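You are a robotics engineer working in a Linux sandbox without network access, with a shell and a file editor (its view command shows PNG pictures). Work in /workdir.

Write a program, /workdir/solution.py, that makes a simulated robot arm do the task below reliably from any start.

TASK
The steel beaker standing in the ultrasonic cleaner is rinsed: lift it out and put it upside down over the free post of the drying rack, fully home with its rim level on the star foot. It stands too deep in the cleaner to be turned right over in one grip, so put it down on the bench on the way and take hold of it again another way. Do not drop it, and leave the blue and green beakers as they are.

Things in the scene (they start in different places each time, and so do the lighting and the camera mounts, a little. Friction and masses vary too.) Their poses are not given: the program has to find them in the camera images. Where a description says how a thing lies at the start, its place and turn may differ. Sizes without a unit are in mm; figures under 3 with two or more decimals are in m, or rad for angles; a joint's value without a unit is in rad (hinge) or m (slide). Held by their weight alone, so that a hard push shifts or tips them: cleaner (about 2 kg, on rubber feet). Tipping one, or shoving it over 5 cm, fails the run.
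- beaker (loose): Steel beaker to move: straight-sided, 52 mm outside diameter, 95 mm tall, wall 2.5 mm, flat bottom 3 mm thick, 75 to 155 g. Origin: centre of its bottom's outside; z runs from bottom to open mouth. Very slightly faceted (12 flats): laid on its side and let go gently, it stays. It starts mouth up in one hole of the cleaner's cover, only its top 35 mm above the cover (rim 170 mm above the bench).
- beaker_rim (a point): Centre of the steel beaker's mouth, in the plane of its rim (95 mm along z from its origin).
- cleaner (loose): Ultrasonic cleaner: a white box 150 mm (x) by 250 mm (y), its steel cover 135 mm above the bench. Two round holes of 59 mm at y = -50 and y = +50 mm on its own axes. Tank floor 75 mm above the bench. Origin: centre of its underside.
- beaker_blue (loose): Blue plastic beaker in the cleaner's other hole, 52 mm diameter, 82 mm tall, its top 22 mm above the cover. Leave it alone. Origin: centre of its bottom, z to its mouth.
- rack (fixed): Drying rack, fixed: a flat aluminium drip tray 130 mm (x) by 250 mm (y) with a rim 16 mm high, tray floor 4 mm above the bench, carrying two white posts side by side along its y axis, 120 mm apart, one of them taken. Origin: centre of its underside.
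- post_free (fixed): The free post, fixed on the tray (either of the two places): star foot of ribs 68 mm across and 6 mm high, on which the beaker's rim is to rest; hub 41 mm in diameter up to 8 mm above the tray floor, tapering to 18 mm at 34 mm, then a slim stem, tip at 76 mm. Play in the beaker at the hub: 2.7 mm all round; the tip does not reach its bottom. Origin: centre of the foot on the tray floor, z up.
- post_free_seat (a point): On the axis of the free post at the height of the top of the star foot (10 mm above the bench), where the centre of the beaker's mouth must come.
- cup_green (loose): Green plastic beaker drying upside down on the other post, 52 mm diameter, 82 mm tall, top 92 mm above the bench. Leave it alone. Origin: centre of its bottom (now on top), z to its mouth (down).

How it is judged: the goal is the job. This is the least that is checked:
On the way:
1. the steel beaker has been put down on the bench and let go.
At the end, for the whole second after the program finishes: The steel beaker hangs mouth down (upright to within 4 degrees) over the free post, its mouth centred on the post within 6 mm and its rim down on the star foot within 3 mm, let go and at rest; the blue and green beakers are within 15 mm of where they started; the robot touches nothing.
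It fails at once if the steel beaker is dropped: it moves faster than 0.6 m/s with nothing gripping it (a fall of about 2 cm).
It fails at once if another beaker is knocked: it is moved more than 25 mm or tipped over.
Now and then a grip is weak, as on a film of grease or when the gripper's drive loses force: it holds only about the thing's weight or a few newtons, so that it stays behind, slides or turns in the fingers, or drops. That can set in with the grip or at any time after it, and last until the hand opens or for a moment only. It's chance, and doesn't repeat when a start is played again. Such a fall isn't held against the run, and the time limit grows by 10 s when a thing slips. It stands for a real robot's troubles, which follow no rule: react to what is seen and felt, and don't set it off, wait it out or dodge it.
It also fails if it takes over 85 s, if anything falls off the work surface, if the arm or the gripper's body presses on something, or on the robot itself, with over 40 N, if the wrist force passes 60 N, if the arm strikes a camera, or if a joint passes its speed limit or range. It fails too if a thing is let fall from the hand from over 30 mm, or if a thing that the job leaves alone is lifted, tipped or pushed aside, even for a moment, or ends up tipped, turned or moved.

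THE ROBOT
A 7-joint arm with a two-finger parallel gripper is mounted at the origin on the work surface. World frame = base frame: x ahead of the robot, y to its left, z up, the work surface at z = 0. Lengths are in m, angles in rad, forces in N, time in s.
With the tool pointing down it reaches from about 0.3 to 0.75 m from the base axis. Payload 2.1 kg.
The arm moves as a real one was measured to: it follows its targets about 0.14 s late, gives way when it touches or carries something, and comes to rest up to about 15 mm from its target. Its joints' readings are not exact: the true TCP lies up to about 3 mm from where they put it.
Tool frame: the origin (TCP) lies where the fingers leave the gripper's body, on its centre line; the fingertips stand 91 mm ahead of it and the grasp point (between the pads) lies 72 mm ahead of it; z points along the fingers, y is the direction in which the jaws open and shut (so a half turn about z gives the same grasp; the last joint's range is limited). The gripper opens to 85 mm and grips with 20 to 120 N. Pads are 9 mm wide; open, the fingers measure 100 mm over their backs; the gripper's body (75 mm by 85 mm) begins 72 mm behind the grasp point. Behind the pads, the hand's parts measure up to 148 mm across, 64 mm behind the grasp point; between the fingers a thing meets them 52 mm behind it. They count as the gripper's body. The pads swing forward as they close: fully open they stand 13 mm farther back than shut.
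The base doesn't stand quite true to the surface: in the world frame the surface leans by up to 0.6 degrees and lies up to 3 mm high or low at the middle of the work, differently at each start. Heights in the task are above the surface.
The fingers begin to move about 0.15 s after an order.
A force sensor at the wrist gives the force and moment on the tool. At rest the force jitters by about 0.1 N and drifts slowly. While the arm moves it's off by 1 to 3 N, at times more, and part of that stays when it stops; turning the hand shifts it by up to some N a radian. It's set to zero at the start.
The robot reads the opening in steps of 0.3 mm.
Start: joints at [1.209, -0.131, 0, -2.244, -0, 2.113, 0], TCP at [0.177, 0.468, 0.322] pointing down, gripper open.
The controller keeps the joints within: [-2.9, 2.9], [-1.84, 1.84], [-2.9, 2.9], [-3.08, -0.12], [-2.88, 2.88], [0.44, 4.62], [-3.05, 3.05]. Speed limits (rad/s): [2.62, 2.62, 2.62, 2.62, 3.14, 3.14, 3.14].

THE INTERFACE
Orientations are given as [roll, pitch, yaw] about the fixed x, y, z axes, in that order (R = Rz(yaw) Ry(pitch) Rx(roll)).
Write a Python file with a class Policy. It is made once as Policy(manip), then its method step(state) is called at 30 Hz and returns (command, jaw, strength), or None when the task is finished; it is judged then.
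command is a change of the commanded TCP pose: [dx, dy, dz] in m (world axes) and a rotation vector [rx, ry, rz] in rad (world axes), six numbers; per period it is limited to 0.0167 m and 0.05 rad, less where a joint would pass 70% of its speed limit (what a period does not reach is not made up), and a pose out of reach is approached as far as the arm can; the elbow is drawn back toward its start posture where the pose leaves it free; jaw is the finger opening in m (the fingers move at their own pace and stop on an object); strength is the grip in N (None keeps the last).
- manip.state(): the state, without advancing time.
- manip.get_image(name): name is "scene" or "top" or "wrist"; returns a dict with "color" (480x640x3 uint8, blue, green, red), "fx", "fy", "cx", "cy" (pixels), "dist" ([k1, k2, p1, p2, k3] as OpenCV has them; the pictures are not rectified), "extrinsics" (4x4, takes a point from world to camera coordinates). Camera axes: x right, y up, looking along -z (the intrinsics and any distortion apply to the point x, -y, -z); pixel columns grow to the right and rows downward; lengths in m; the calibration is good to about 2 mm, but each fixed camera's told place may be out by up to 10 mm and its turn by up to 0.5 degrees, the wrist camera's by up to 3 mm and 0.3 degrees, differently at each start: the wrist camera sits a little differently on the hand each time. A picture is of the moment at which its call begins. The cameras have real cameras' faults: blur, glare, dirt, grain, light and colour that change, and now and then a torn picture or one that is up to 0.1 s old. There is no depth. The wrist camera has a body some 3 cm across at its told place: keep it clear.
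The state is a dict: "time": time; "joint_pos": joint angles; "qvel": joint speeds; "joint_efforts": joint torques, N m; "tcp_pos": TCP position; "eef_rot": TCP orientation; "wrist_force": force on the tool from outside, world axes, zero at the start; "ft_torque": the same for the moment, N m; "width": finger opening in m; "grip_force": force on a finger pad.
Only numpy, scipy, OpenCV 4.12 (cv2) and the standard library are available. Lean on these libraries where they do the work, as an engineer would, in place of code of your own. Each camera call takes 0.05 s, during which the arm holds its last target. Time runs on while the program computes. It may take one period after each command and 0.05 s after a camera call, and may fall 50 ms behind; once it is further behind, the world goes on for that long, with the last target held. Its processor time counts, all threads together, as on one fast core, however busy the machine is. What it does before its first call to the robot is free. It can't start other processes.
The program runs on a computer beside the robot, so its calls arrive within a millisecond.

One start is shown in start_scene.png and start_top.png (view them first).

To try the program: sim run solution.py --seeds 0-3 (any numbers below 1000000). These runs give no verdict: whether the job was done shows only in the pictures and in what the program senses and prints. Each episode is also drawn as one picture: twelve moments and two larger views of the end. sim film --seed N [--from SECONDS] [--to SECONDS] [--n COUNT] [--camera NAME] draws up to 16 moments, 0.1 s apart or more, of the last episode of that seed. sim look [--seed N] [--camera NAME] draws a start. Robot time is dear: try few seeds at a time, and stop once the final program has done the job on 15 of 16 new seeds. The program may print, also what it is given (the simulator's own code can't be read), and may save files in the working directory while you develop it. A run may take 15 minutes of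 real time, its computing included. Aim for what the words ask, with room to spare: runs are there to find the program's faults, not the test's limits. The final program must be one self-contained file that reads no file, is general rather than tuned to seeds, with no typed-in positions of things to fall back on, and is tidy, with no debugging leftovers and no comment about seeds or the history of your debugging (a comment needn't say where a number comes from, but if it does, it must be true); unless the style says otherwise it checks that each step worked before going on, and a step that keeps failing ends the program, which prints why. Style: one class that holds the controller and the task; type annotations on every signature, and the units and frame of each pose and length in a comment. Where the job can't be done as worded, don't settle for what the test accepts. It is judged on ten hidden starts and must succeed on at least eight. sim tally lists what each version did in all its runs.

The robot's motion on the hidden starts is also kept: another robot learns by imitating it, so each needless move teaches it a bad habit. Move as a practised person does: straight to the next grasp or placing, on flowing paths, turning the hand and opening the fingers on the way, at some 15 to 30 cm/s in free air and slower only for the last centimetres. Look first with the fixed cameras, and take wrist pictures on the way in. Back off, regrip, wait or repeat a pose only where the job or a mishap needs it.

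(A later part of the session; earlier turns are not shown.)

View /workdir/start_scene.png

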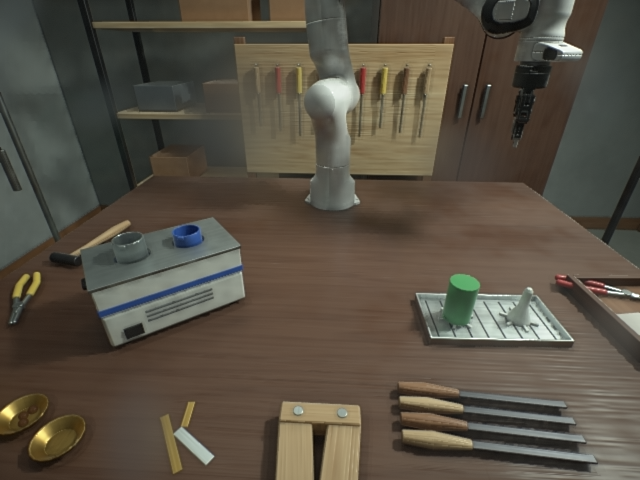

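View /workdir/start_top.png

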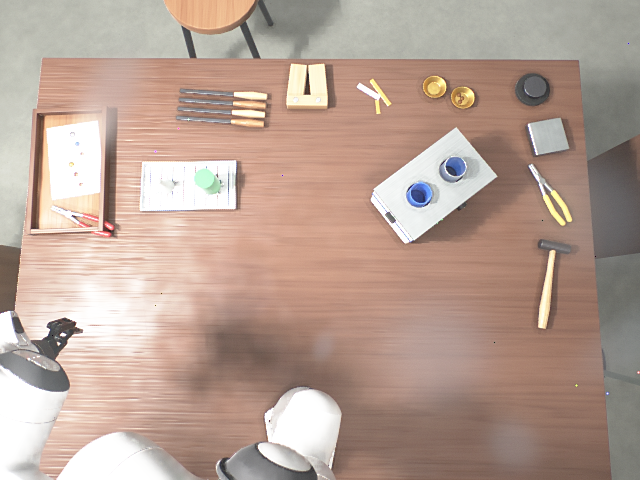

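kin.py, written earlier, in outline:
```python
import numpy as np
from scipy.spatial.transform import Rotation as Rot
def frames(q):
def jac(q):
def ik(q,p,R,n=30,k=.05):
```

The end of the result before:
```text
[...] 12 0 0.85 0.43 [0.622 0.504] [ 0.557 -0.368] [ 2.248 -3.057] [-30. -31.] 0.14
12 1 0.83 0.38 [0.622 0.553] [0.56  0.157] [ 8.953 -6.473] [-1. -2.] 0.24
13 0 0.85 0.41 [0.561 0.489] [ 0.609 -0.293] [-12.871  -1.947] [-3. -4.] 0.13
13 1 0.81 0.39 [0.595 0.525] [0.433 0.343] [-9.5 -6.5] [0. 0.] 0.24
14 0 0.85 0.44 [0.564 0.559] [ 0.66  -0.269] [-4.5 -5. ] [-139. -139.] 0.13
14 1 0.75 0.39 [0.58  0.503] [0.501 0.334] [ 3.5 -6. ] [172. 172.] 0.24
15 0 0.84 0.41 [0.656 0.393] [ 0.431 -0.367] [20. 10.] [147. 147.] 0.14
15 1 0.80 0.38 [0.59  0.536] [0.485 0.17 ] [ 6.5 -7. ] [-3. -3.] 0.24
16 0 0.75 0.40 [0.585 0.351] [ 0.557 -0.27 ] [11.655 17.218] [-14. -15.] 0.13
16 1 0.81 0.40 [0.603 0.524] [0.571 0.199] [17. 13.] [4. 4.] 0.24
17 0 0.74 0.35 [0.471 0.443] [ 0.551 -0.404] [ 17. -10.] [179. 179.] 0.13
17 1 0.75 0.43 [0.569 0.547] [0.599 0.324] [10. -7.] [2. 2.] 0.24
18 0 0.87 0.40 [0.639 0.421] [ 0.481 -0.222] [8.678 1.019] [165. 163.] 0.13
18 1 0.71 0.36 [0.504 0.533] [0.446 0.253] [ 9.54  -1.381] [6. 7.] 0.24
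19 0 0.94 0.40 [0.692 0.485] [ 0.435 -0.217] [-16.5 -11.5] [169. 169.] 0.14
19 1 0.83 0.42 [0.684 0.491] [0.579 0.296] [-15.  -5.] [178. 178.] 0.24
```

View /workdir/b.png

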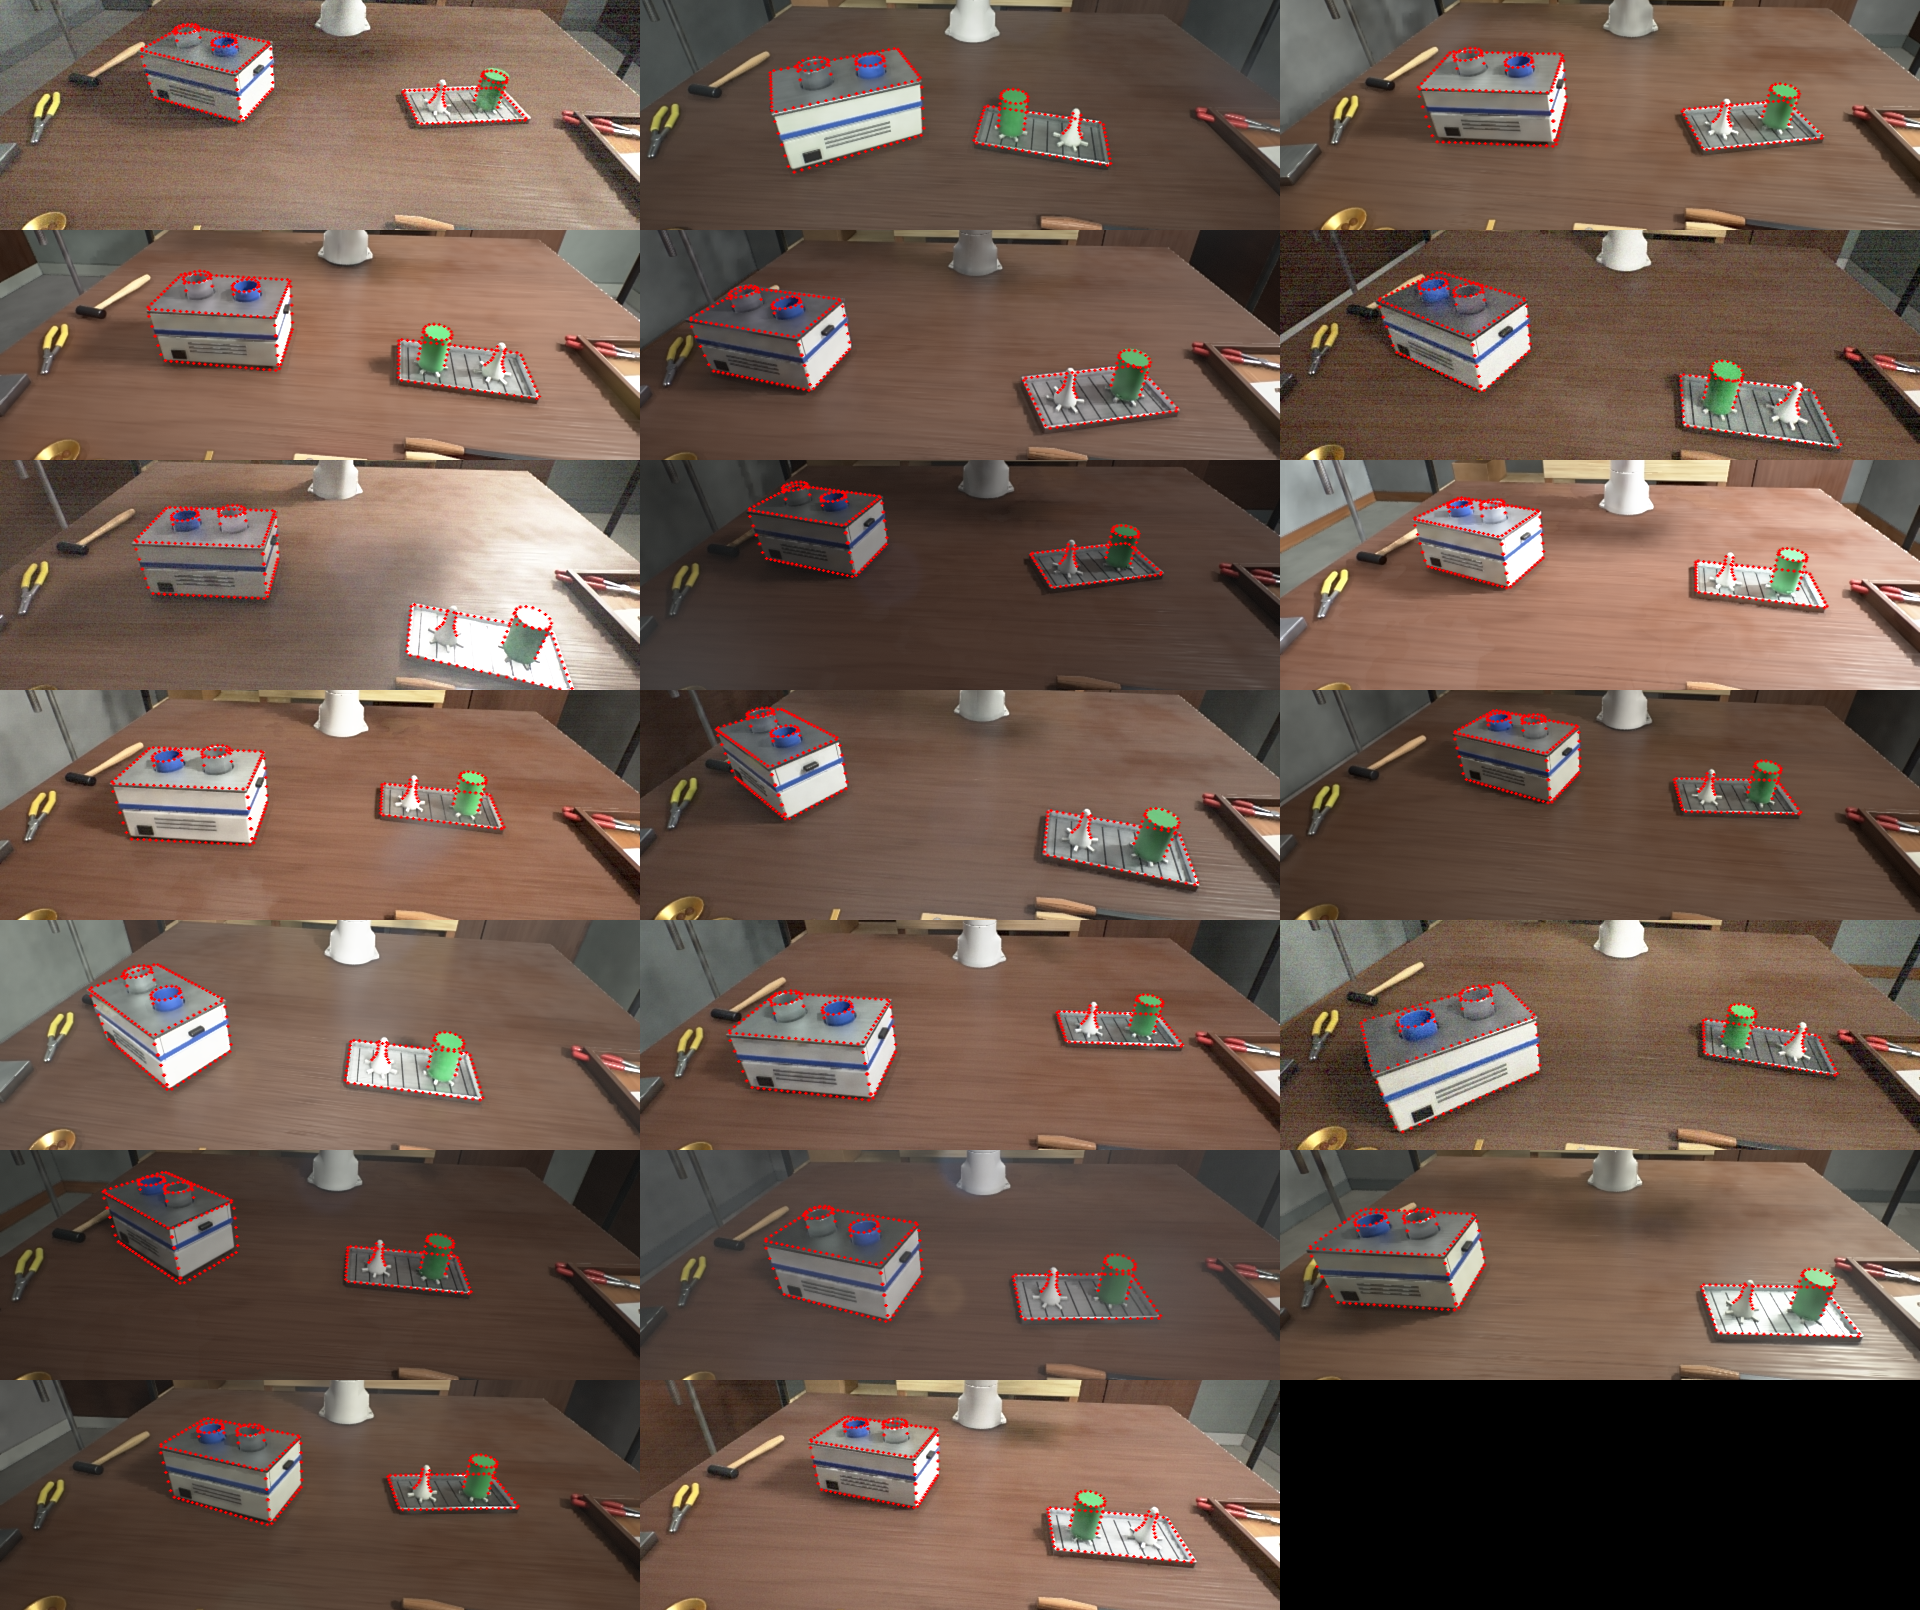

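```bash
cd /workdir; cat vis.py > exp1.py; cat >> exp1.py <<'E'
import pickle
def hand(yaw,tilt): return (Rotation.from_euler('z',yaw)*Rotation.from_euler('y',tilt)*Rotation.from_euler('x',np.pi)).as_matrix()
class Policy:
    def __init__(s,m):
        s.m=m;s.g=s.run();s.log=[];s.pics=[];s.jaw=.085
    def step(s,st):
        s.st=st
        try: w=next(s.g)
        except StopIteration:
            pickle.dump((s.log,s.pics),open('/workdir/data/exp1.pkl','wb'));return None
        R=hand(*w[3:]);p=w[:3]-.072*R[:,2]
        c=np.r_[p-s.p,Rotation.from_matrix(R@s.R.T).as_rotvec()];s.p,s.R=p,R
        s.log.append((st,p,R,s.jaw))
        return c,s.jaw,60
    def go(s,w,T,hold=0.,lin=False):
        a=s.w;w=np.array(w,float)
        for u in np.linspace(0,1,int(T*30)+1)[1:]:
            yield a+(w-a)*(u if lin else u*u*(3-2*u))
        s.w=w
        for _ in range(int(hold*30)): yield w
    def pic(s,n='wrist'):
        st=s.m.state();s.pics.append((n,st,s.m.get_image(n)))
    def run(s):
        s.p=s.st['tcp_pos'];s.R=Rotation.from_euler('xyz',s.st['eef_rot']).as_matrix()
        s.w=np.r_[s.p+.072*s.R[:,2],s.st['eef_rot'][2],0]
        V=[make_view(s.m.get_image(n)) for n in('top','scene')]
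        for v in V: v.fine=edge_field(v,.7);v.coarse=cv2.GaussianBlur(v.fine,(0,0),1.5)
        b=np.mean([apply(x[1],[0,-.05,.152]) for x in find_holder(V,cleaner_outline,0,np.array([0,.05,.15]))[0]],0)
        r=np.mean([apply(x[1],[0,-.06,.08]) for x in find_holder(V,rack_outline,1,np.array([0,.06,.06]))[0]],0)
        print(b,r)
        w=np.r_[b+[0,.07,.09],1.57,.785]
        yield from s.go(w,3,1.);s.pic()
        w=np.r_[b+[0,.04,.055],1.57,.785]
        yield from s.go(w,.8,.7);s.pic()
        for k in range(3):
            yield from s.go(w+.03*np.eye(5)[k],1,.3,True)
            yield from s.go(w,1,.3,True)
        s.pic()
        yield from s.go(np.r_[b+[0,.04,.13],1.57,.785],.8,.3)
        yield from s.go([.42,0,.15,1.2,-.785],2.5,.5)
        yield from s.go([.42,0,.07,1.2,-.785],1,.7);s.pic();s.pic('scene');s.pic('top')
        s.jaw=.052
        yield from s.go([.43,.05,.07,1.2,.785],2,.7);s.pic();s.pic('scene');s.pic('top')
        s.jaw=.085
        yield from s.go([.43,.05,.17,1.2,.4],1,0)
        yield from s.go(np.r_[r+[0,0,.1],1.4,-.785],2,.7);s.pic()
        yield from s.go(np.r_[r+[0,0,.05],1.4,-.785],1,.7);s.pic();s.pic('scene');s.pic('top')
E
time sim run exp1.py --seeds 2; python3 -c "import matplotlib"
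```

```text
seed 2: ran (29.46 s, 0.21 s of it while the program computed)
  peaks (forces smoothed over 0.04 s; joint_speed as a share of its limit): {'wrist_N': 1.16, 'joint_speed': 0.72}
  printed:
    [ 0.54923942 -0.30417386  0.152     ] [0.53451238 0.21507005 0.08      ]
seed 2 drawn, picture: /workdir/pics/film_23_2.png
1 run

real	0m25.004s
user	0m0.022s
sys	0m0.007s
Traceback (most recent call last):
  File "<string>", line 1, in <module>
    import matplotlib
ModuleNotFoundError: No module named 'matplotlib'
```

```bash
cd /workdir; cat > plot.py <<'E'
import cv2,numpy as np
COL=[(0,0,220),(0,160,0),(220,0,0),(0,160,200),(200,0,200),(160,160,0),(0,0,0)]
def plot(t,panels,fn,W=1800,H=220):
    out=[]
    for name,Y in panels:
        Y=np.asarray(Y,float).reshape(len(t),-1);im=np.full((H,W,3),255,np.uint8)
        lo,hi=np.nanmin(Y),np.nanmax(Y);hi+=1e-9
        X=50+(t-t[0])/(t[-1]-t[0])*(W-60);f=lambda y:H-15-(y-lo)/(hi-lo)*(H-30)
        st=10**np.floor(np.log10((hi-lo)/2.5));st*=1 if (hi-lo)/st<10 else 2 if (hi-lo)/st<18 else 5
        for y in np.arange(np.ceil(lo/st)*st,hi,st):
            cv2.line(im,(50,int(f(y))),(W,int(f(y))),(150,)*3 if abs(y)<1e-9 else (225,)*3);cv2.putText(im,'%g'%round(y,4),(2,int(f(y))+4),0,.4,(0,0,0))
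        for s in range(int(t[0])+1,int(t[-1])+1):
            x=int(50+(s-t[0])/(t[-1]-t[0])*(W-60));cv2.line(im,(x,0),(x,H),(225,)*3);cv2.putText(im,str(s),(x,H-2),0,.4,(0,0,0))
        for k in range(Y.shape[1]): cv2.polylines(im,[(np.c_[X,f(np.nan_to_num(Y[:,k]))]*16).astype(np.int32)],False,COL[k%7],1,cv2.LINE_AA,4)
        cv2.putText(im,name,(60,14),0,.5,(0,0,0));out.append(im)
    cv2.imwrite(fn,np.vstack(out))
E
cat > t2.py <<'E'
import pickle,numpy as np,cv2
from plot import plot
from scipy.spatial.transform import Rotation as Ro
log,pics=pickle.load(open('data/exp1.pkl','rb'))
g=lambda k:np.array([l[0][k] for l in log]);t=g('time')
P=np.array([l[1] for l in log]);R=Ro.from_matrix([l[2] for l in log]);Rm=Ro.from_euler('xyz',g('eef_rot'))
G=P+R.apply([0,0,.072]);Gm=g('tcp_pos')+Rm.apply([0,0,.072])
plot(t,[('cmd',G),('err mm',np.clip((Gm-G)*1e3,-25,25)),('rot err deg',np.clip(np.degrees((Rm*R.inv()).as_rotvec()),-6,6)),('q',g('joint_pos')),('qv',g('qvel')),('F',g('wrist_force')),('T',g('ft_torque')),('w',g('width'))],'a.png')
I=[p[2]['color'] for p in pics][:12];print(len(pics),np.unique(np.round(np.diff(t),3)))
I=[p[2]['color'] for p in pics if p[0]=='wrist']+[pics[4][2]['color'],pics[-2][2]['color']]
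cv2.imwrite('b.png',np.vstack([np.hstack(I[i:i+3]) for i in range(0,9,3)]))
E
python3 t2.py
```

View /workdir/a.png

View /workdir/b.png

```text
13 [0.033 0.083 0.183 0.342]
```

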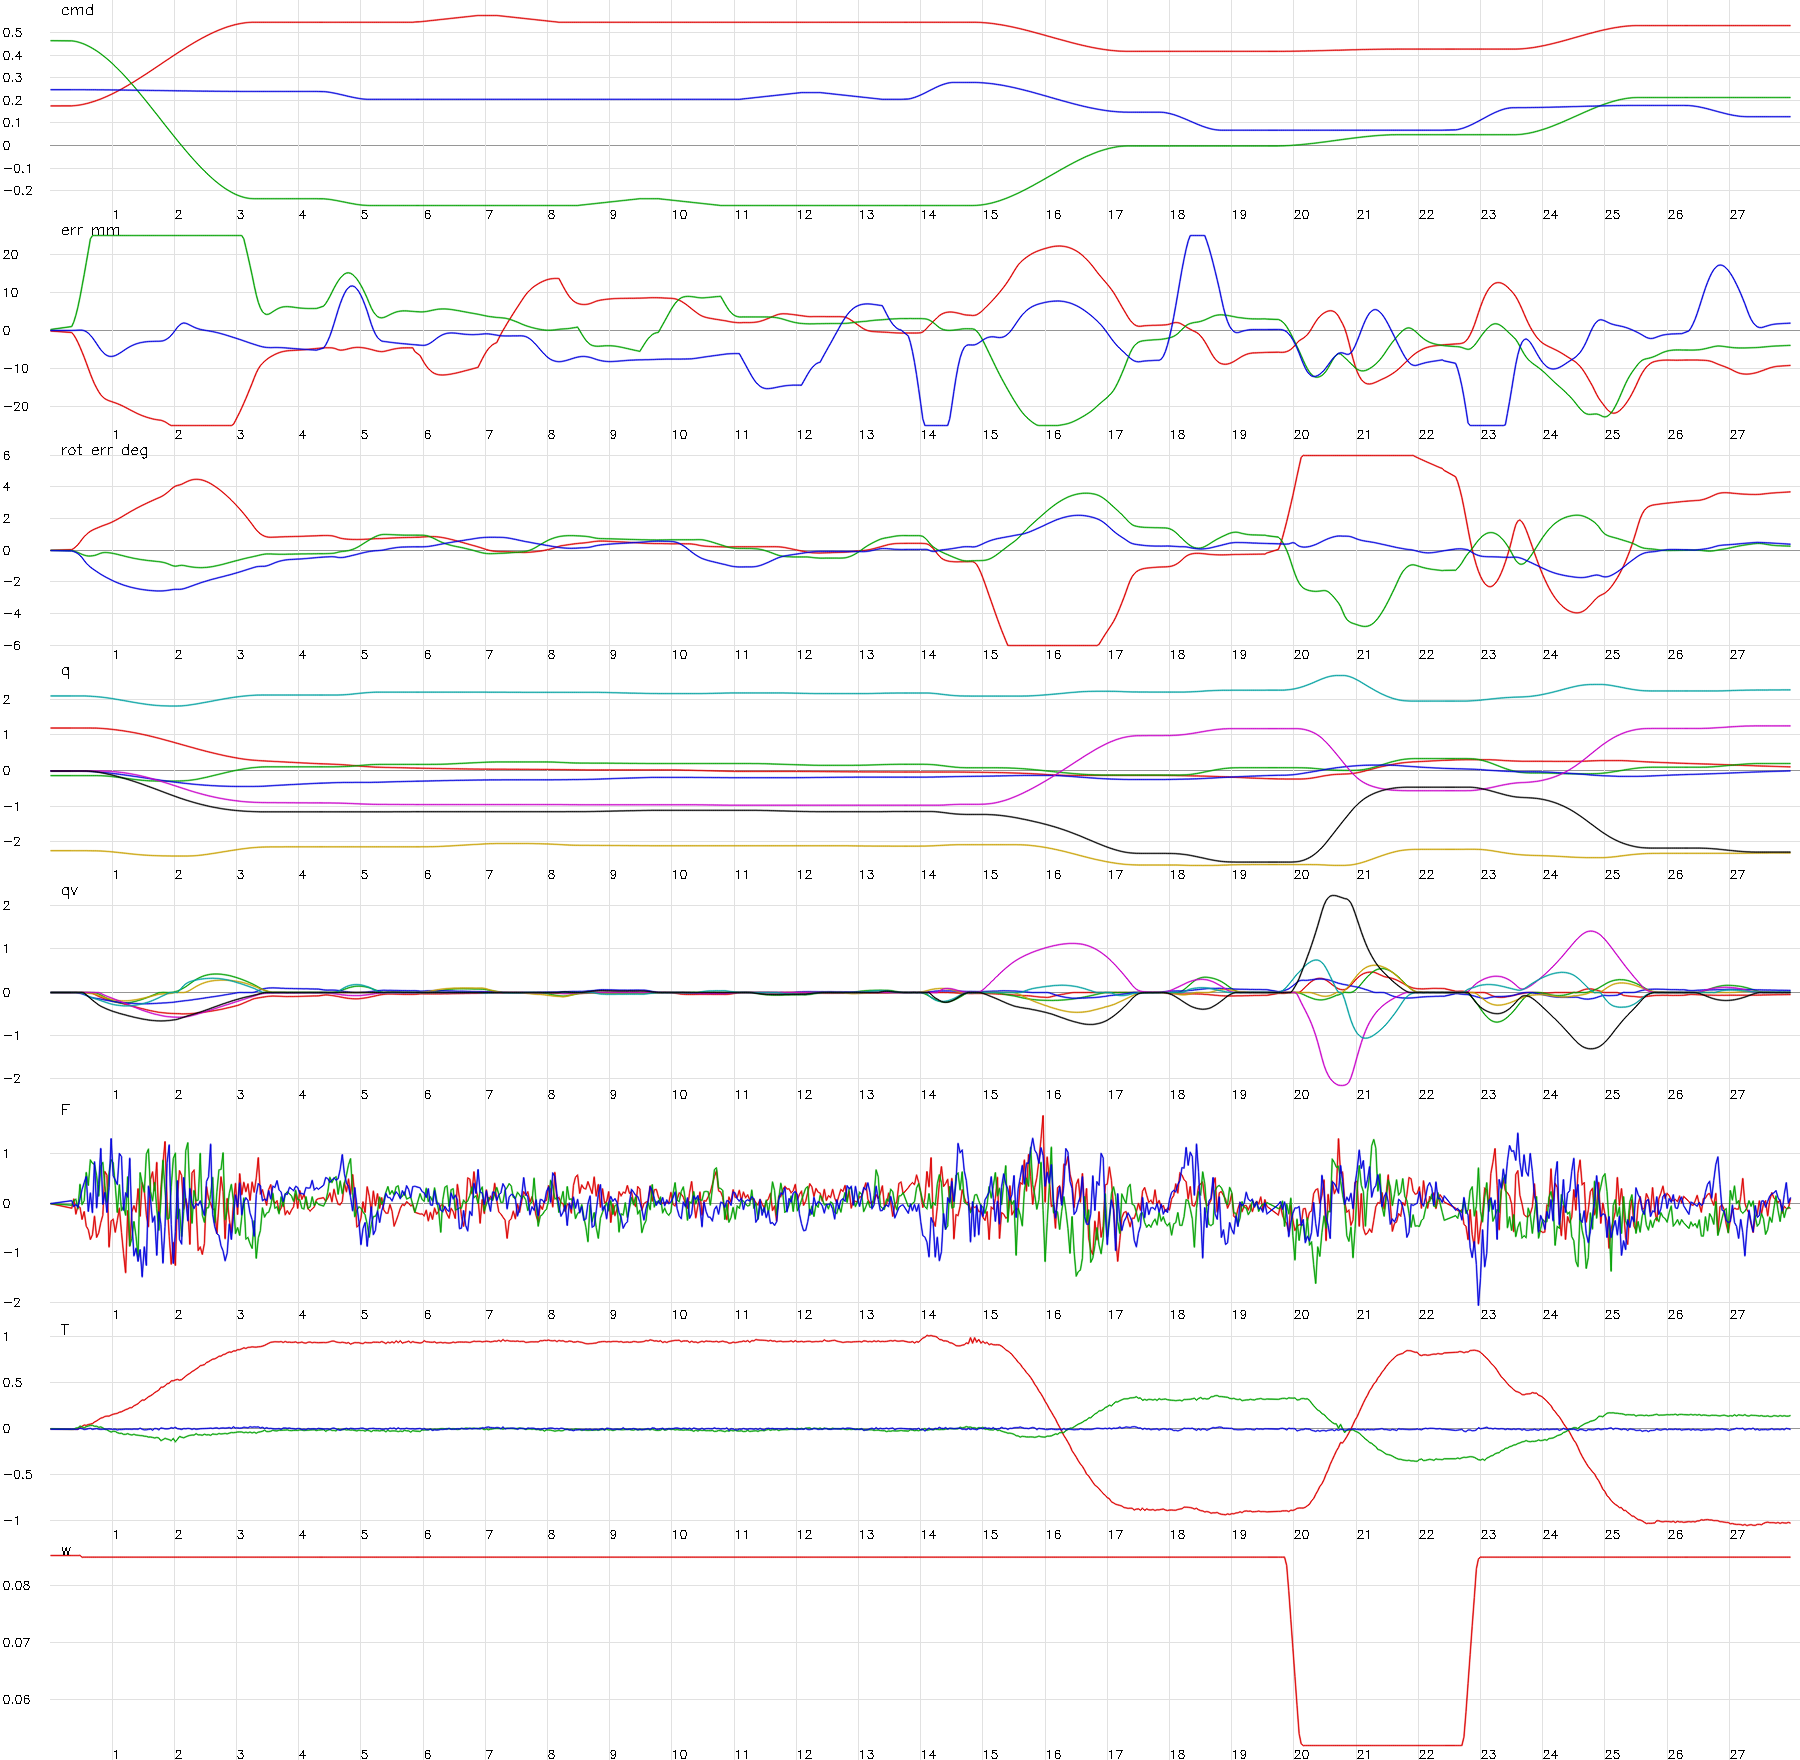

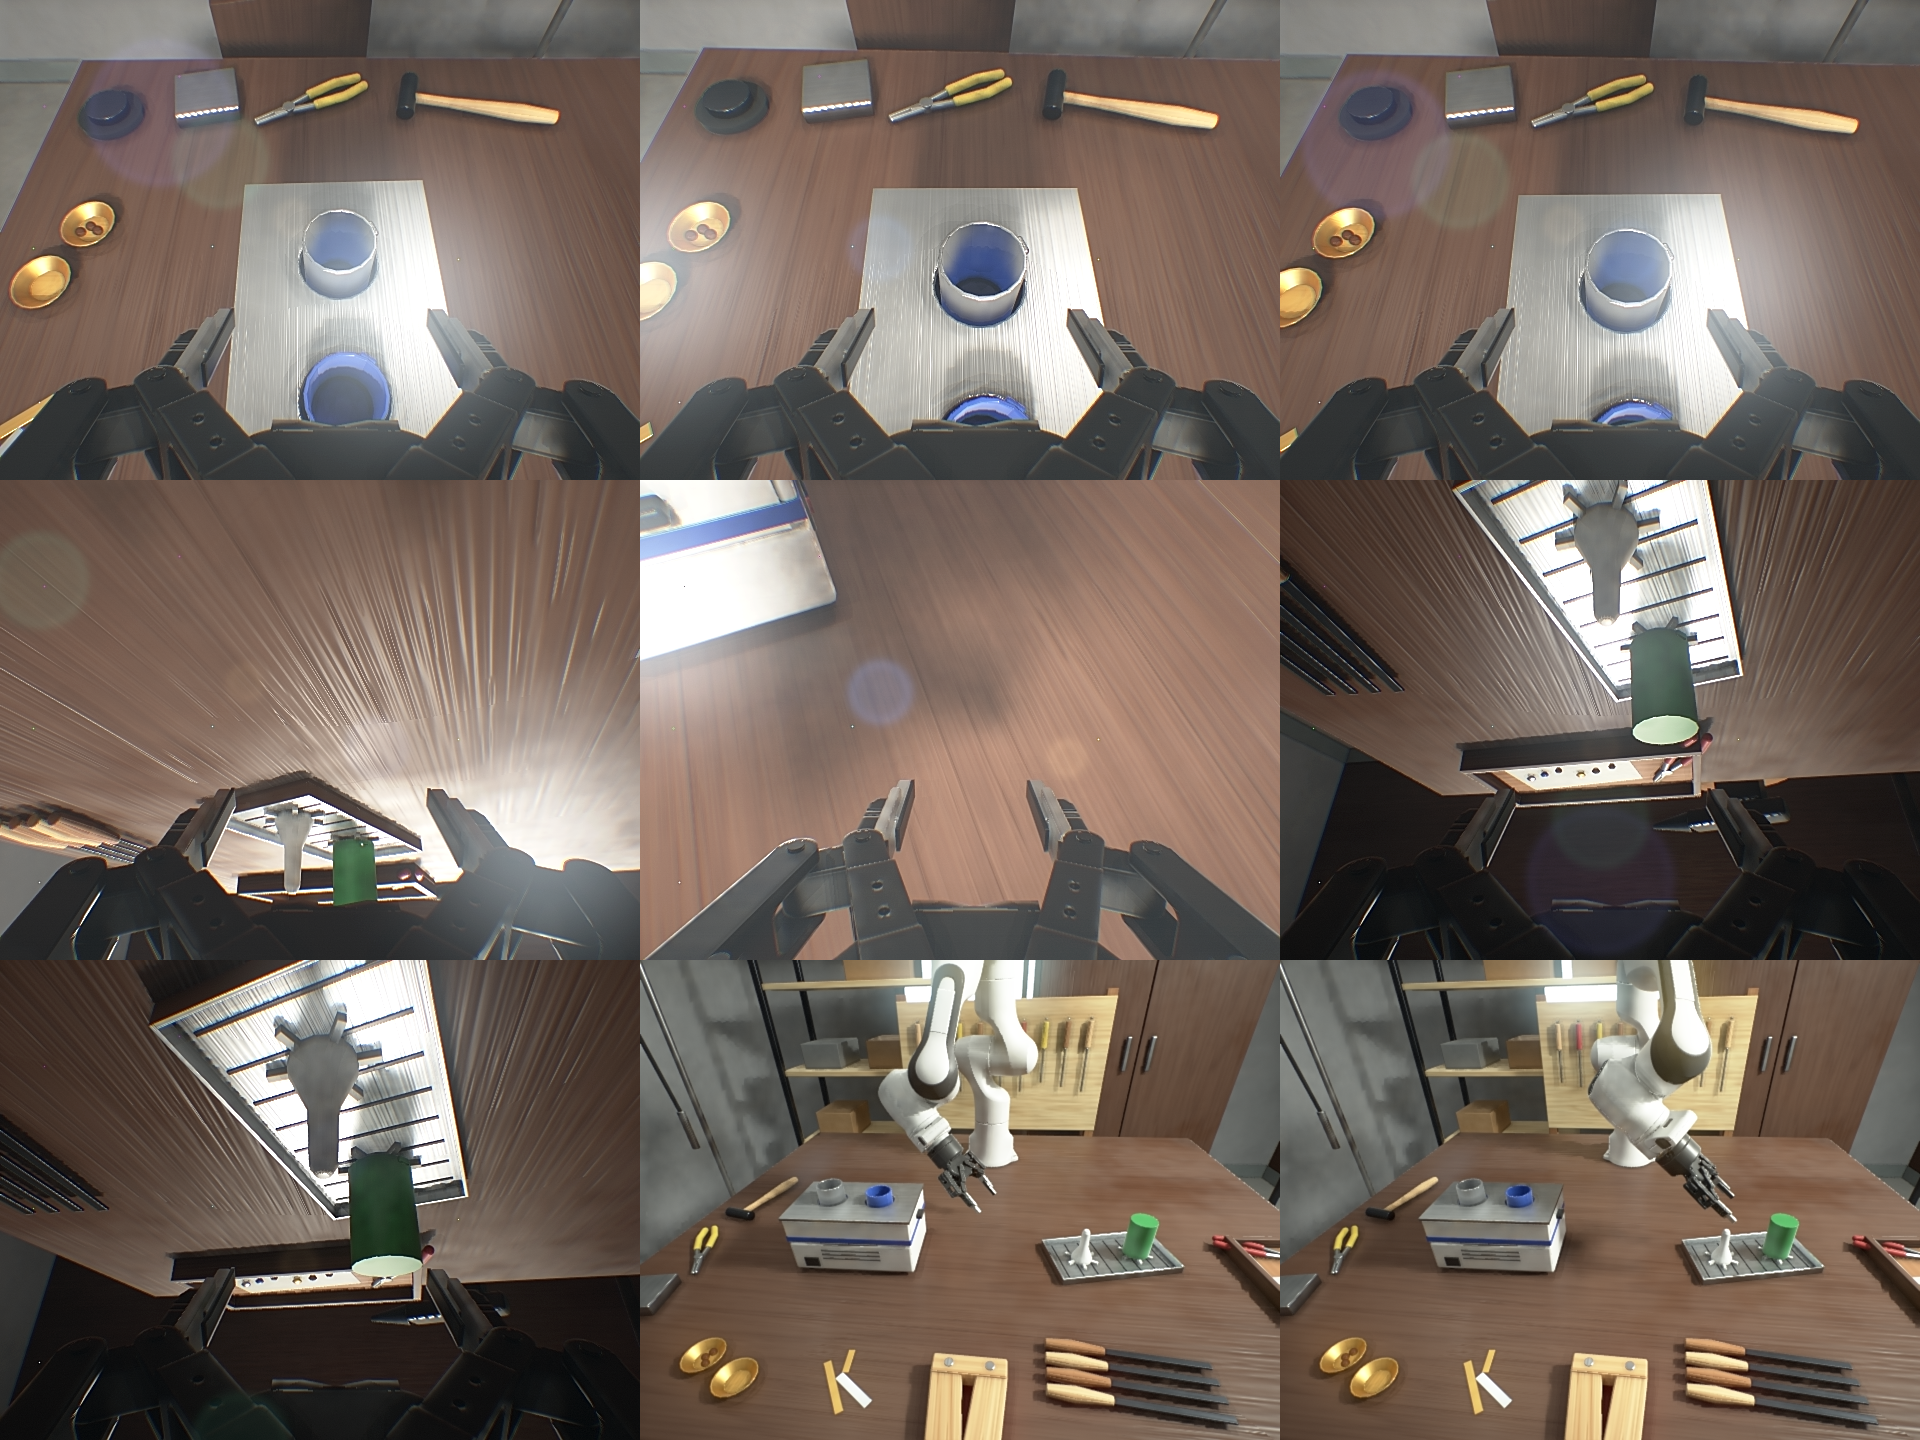

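```bash
cd /workdir; cat > t3.py <<'E'
import pickle,numpy as np
from kin import *
from plot import plot
np.set_printoptions(precision=4,suppress=True,linewidth=170)
log,pics=pickle.load(open('data/exp1.pkl','rb'))
g=lambda k:np.array([l[0][k] for l in log]);t=g('time');q=g('joint_pos');qv=g('qvel')
P=np.array([l[1] for l in log]);R=Rot.from_matrix([l[2] for l in log]);Rm=Rot.from_euler('xyz',g('eef_rot'))
Js=np.array([jac(x)[0] for x in q]);print('fk err',np.abs(np.array([frames(x)[-1][:3,3] for x in q])-g('tcp_pos')).max(0))
qa=np.gradient(qv,t,axis=0)
for d in (0,1,2,3):
  for v0 in (.003,.01,.03):
    idx=np.where((t>0.5)&(t<20.2))[0]
    e=np.c_[P[idx-d]-g('tcp_pos')[idx],(R[idx-d]*Rm[idx].inv()).as_rotvec()]
    W=np.array([1,1,1,.3,.3,.3])
    Jm=np.array([jac(q[i]+.06*qv[i])[0] for i in idx])
    A=np.concatenate([Jm*f[idx,None,:] for f in(qv,np.tanh(qv/v0),qa)],2)*W[:,None]
    x,*_=np.linalg.lstsq(A.reshape(-1,21),(e*W).ravel());r=e*W-A@x
    print(d,v0,r.std(0)*1e3)
    if v0==.01:print(x.reshape(3,7))
    if d==1 and v0==.01: plot(t[idx],[('res',r[:,:3]*1e3),('resr',r[:,3:]*1e3),('qv',np.clip(qv[idx],-.15,.15)),('tau',g('joint_efforts')[idx][:,[0,2,4,5,6]])],'a.png',H=300)
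# null space
for i in range(100,len(t),40):
    n=np.linalg.svd(Js[i])[2][-1];n*=np.sign(n[0]);print(round(t[i],1),q[i].round(2),round(n@qv[i],3),round(n@(Q0-q[i]),3),round(n@(Q0*[0,1,1,1,1,1,1]-q[i]),3))
for n,st,p in pics:
    if n=='wrist':
        T=np.eye(4);T[:3,:3]=Rot.from_euler('xyz',st['eef_rot']).as_matrix();T[:3,3]=st['tcp_pos'];C=np.linalg.inv(p['extrinsics']@T);print(C[:3,3],C[:3,2])
E
python3 t3.py
```

View /workdir/a.png

```text
fk err [0. 0. 0.]
0 0.003 [4.6978 2.1703 2.7619 2.1491 2.6034 1.9944]
0 0.01 [4.683  2.1369 2.7797 2.1711 2.6079 2.0476]
[[0.1564 0.1709 0.1639 0.1792 0.155  0.147  0.1611]
 [0.0062 0.0104 0.0013 0.0053 0.0193 0.0115 0.0175]
 [0.0074 0.0179 0.0143 0.0164 0.002  0.0079 0.0075]]
0 0.03 [4.7492 2.0775 2.9685 2.3639 2.6678 2.2286]
1 0.003 [4.6129 1.9843 2.4853 2.0845 2.506  1.9615]
1 0.01 [4.5907 1.9463 2.4932 2.1063 2.5124 2.0141]
[[ 0.1228  0.1435  0.1316  0.1497  0.1214  0.1143  0.128 ]
 [ 0.0063  0.0103  0.0014  0.0054  0.0196  0.0114  0.0177]
 [ 0.0037  0.0138  0.0097  0.0127 -0.0017  0.0043  0.0039]]
1 0.03 [4.6507 1.8777 2.6743 2.3026 2.5835 2.2037]
2 0.003 [4.5456 1.8641 2.3258 2.0539 2.4366 1.9431]
2 0.01 [4.5166 1.8239 2.322  2.0732 2.4456 1.9942]
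[[ 0.0889  0.1151  0.0997  0.1192  0.0877  0.082   0.0948]
 [ 0.0064  0.0102  0.0014  0.0055  0.0198  0.0112  0.0179]
 [ 0.0006  0.01    0.0056  0.0093 -0.0048  0.0012  0.0009]]
2 0.03 [4.5716 1.7467 2.4876 2.2696 2.5268 2.1897]
3 0.003 [4.4953 1.7968 2.2627 2.0446 2.389  1.9359]
3 0.01 [4.46   1.7574 2.2481 2.0592 2.4009 1.9846]
[[ 0.0549  0.0859  0.068   0.0877  0.0538  0.0501  0.0615]
 [ 0.0065  0.01    0.0014  0.0056  0.02    0.011   0.0181]
 [-0.0019  0.0067  0.0023  0.0065 -0.007  -0.0013 -0.0015]]
3 0.03 [4.5109 1.6739 2.3925 2.2531 2.4905 2.1836]
3.6 [ 0.26  0.12 -0.41 -2.14 -0.89  2.14 -1.15] -0.135 0.374 -0.46
5.0 [ 0.13  0.16 -0.32 -2.13 -0.93  2.19 -1.15] -0.084 0.527 -0.299
6.4 [ 0.06  0.2  -0.27 -2.11 -0.94  2.22 -1.15] -0.045 0.612 -0.207
7.7 [ 0.05  0.26 -0.25 -2.04 -0.94  2.21 -1.15] -0.006 0.634 -0.167
9.1 [ 0.03  0.22 -0.21 -2.1  -0.95  2.2  -1.13] -0.048 0.68 -0.134
10.4 [ 0.01  0.21 -0.18 -2.1  -0.95  2.18 -1.11] -0.024 0.717 -0.1
11.7 [-0.01  0.19 -0.19 -2.1  -0.96  2.2  -1.12] -0.003 0.73 -0.091
13.1 [-0.02  0.16 -0.17 -2.11 -0.96  2.18 -1.15] -0.008 0.751 -0.075
14.5 [-0.03  0.12 -0.16 -2.08 -0.95  2.13 -1.19] -0.027 0.761 -0.071
15.8 [-0.08  0.04 -0.13 -2.1  -0.48  2.12 -1.41] -0.02 0.8 -0.05
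17.1 [-0.12 -0.11 -0.23 -2.6   0.87  2.24 -2.22] -0.031 0.943 0.091
18.5 [-0.14 -0.06 -0.22 -2.66  1.09  2.24 -2.42] -0.091 0.879 0.025
19.9 [-0.23  0.09 -0.11 -2.63  1.19  2.29 -2.56] -0.098 0.831 -0.023
21.3 [ 0.07  0.1   0.17 -2.47 -0.44  2.29 -0.64] 0.189 0.916 0.064
22.8 [ 0.32  0.35  0.06 -2.2  -0.55  1.97 -0.46] 0.049 0.708 -0.102
24.1 [ 0.27 -0.06 -0.03 -2.39 -0.22  2.19 -0.84] 0.002 0.661 -0.194
25.4 [ 0.28  0.06 -0.15 -2.35  1.14  2.3  -2.11] -0.028 0.473 -0.376
26.8 [ 0.18  0.13 -0.07 -2.32  1.22  2.25 -2.2 ] -0.081 0.526 -0.314
[-0.0749  0.0034 -0.0815] [-0.2639  0.001  -0.9646]
[-0.0748  0.0034 -0.0815] [-0.2639  0.001  -0.9646]
[-0.0749  0.0034 -0.0815] [-0.2639  0.001  -0.9646]
[-0.0749  0.0034 -0.0815] [-0.2639  0.001  -0.9646]
[-0.0749  0.0034 -0.0815] [-0.2639  0.001  -0.9646]
[-0.0749  0.0034 -0.0815] [-0.2639  0.001  -0.9646]
[-0.0749  0.0034 -0.0815] [-0.2639  0.001  -0.9646]
```

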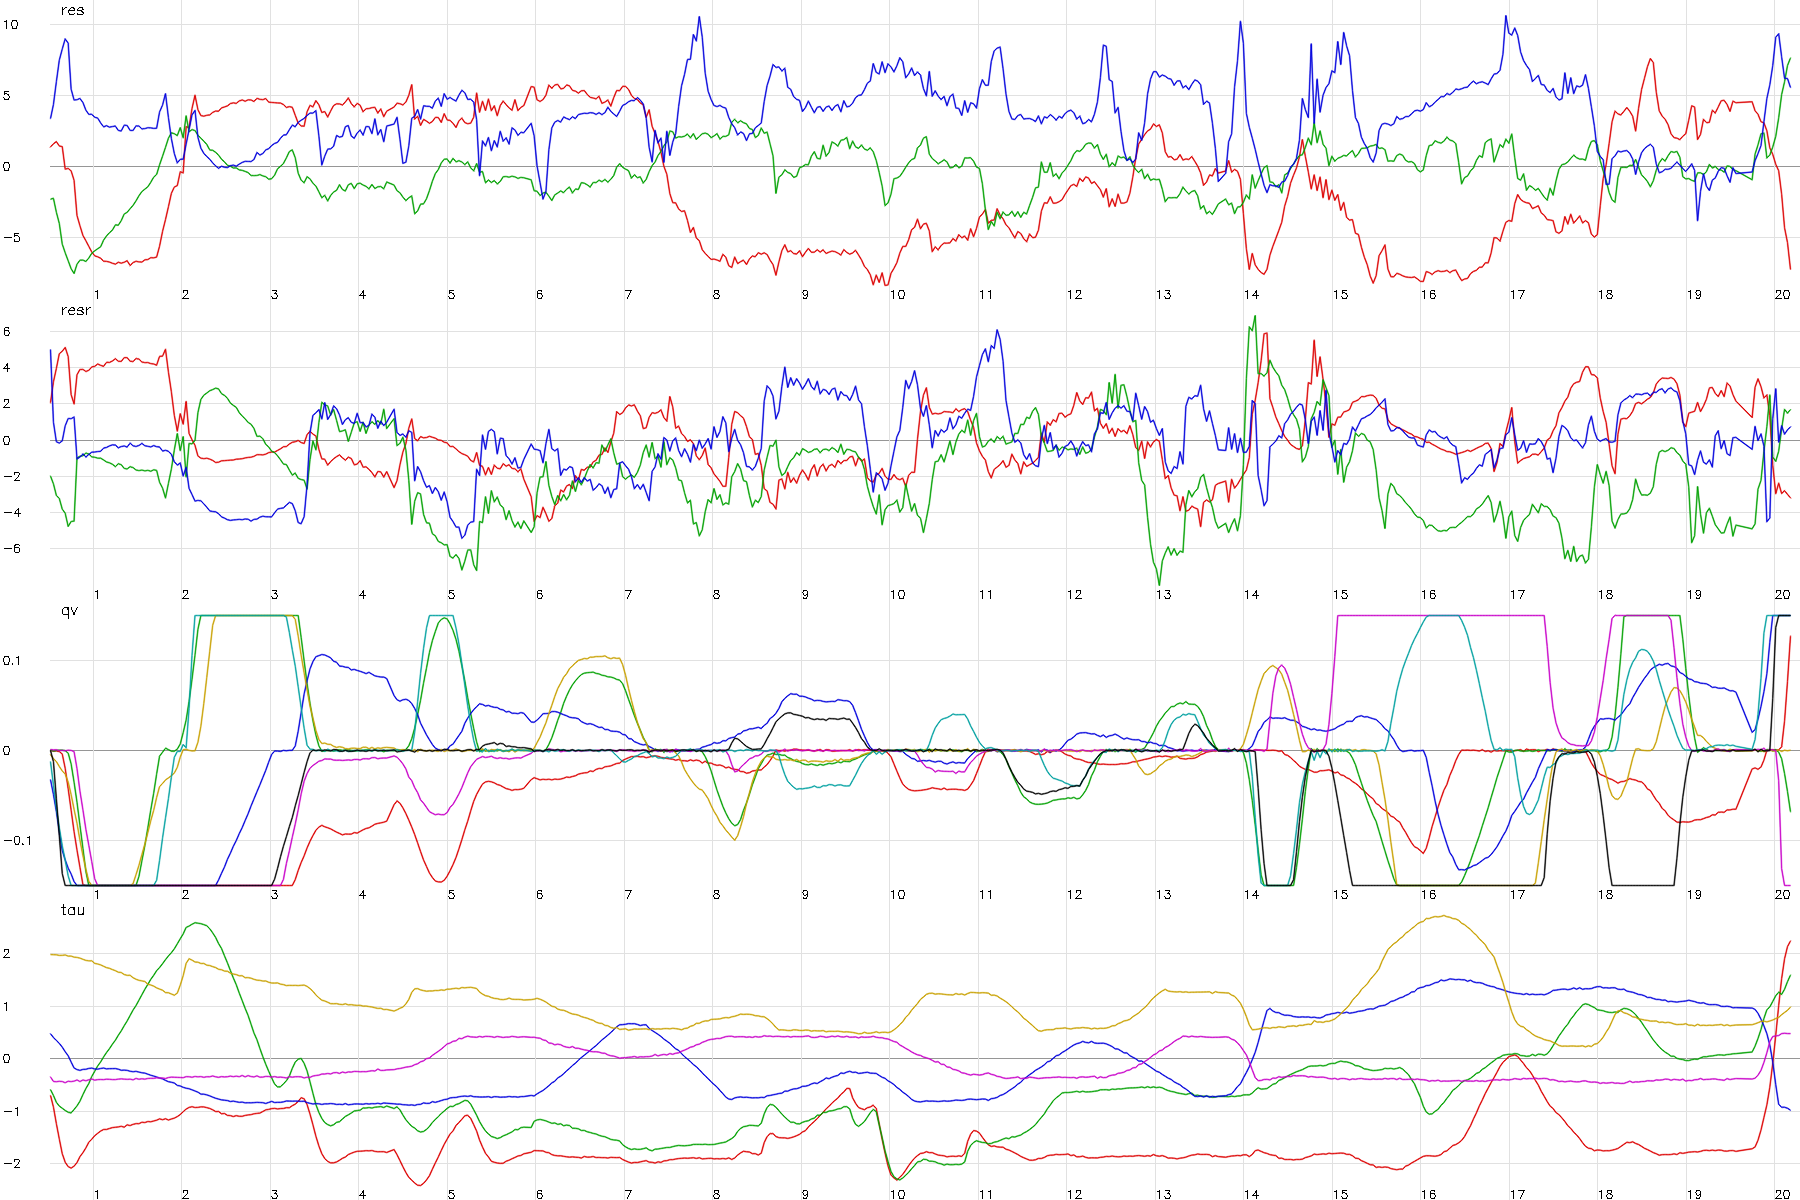

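```bash
cd /workdir; cat > surro.py <<'E'
import numpy as np
from kin import *
MS=[4.97,.65,3.23,3.59,1.23,1.67,1.9];CM=[(0,0,-.05),(0,-.03,0),(.027,.039,-.066),(-.053,.104,.027),(-.012,.041,-.038),(.06,-.014,-.01),(0,0,.135)]
VL=np.array([2.62]*4+[3.14]*3);QN=Q0*[0,1,1,1,1,1,1]
def mass(F):
    M=np.diag([.25]*4+[.08]*3);Z=np.array([f[:3,2] for f in F[:7]]);O=np.array([f[:3,3] for f in F[:7]])
    for i in range(7):
        J=np.cross(Z,F[i][:3,:3]@CM[i]+O[i]-O);J[i+1:]=0;M+=MS[i]*J@J.T
    return M
class Arm:
    def __init__(s,x,q=Q0):
        s.x=x;s.q=q.copy();s.qt=q.copy();s.v=np.zeros(7);s.t=0;s.h=[(-1,q.copy())];s.fr=np.zeros(7);s.ext=np.zeros(6)
    def cmd(s,c):
        c=np.array(c);c[:3]*=min(1,.0167/(np.linalg.norm(c[:3])+1e-12));c[3:]*=min(1,.05/(np.linalg.norm(c[3:])+1e-12))
        T=frames(s.qt)[-1];q,_=ik(s.qt,T[:3,3]+c[:3],Rot.from_rotvec(c[3:]).as_matrix()@T[:3,:3],1,.01)
        q,_=ik(q,T[:3,3]+c[:3],Rot.from_rotvec(c[3:]).as_matrix()@T[:3,:3],2,0)
        d=q-s.qt;s.qt=s.qt+d/max(1,np.max(np.abs(d)/(VL*.7/30)));s.h=s.h[-6:]+[(s.t,s.qt.copy())]
    def run(s,T):
        x=s.x;J,_=jac(s.q);M=mass(frames(s.q));n=int(np.ceil(T/.0085));dt=T/n
        K=x[7]*np.diag([40,30,50,25,35,25,10.])+J.T@np.diag([400*x[8]]*3+[15*x[9]]*3)@J
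        D=x[10]*np.diag([4,6,5,5,3,2,1.])+x[11]*J.T@np.diag([37]*3+[2]*3)@J
        A=np.linalg.inv(M+dt*D)
        for _ in range(n):
            qt=[h for t,h in s.h if t<=s.t-.016+1e-6 or h is s.h[0][1]][-1]
            v=A@(M@s.v+dt*(K@(qt-s.q)-J[2]*x[12]+J.T@s.ext+s.fr))
            for _ in range(2):
                for i in range(7):
                    f=min(x[i],max(-x[i],s.fr[i]-v[i]/(A[i,i]*dt)));v=v+A[i]*(dt*(f-s.fr[i]));s.fr[i]=f
            s.v=v;s.q=s.q+dt*v;s.t+=dt
if __name__=='__main__':
    import pickle
    from scipy.optimize import least_squares
    log,_=pickle.load(open('data/exp1.pkl','rb'));log=[l for l in log if l[0]['time']<20]
    def res(x):
        a=Arm(x,log[0][0]['joint_pos']);r=[];p,R=log[0][1:3]
        for l,n in zip(log,log[1:]):
            dt=n[0]['time']-l[0]['time']
            if dt>.04:a.run(dt-1/30)
            a.cmd(np.r_[l[1]-p,Rot.from_matrix(l[2]@R.T).as_rotvec()]);p,R=l[1:3];a.run(1/30);T=frames(a.q)[-1]
            r.append(np.r_[T[:3,3]-n[0]['tcp_pos'],.2*(Rot.from_matrix(T[:3,:3])*Rot.from_euler('xyz',n[0]['eef_rot']).inv()).as_rotvec()])
        return np.array(r).ravel()*1e3
    x=np.array([1.5,1.2,1,1.3,.8,.35,.4,1,1,1,1,1,1.]);print(res(x).reshape(-1,6).std(0))
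    o=least_squares(res,x,diff_step=.02,max_nfev=7);print(o.x.round(2).tolist(),o.fun.reshape(-1,6).std(0))
E
time OMP_NUM_THREADS=1 python3 surro.py
```

```text
[2.77042845 3.41951227 2.18391378 1.82011408 1.32251307 1.42240917]
[0.26, 1.1, 0.67, 0.72, 0.61, 0.37, 0.24, 0.55, 1.16, 1.74, 0.64, 1.69, 2.38] [2.10544439 1.32164342 1.87193277 1.42682391 1.09620541 1.47831396]

real	1m24.797s
user	1m24.561s
sys	0m0.084s
```

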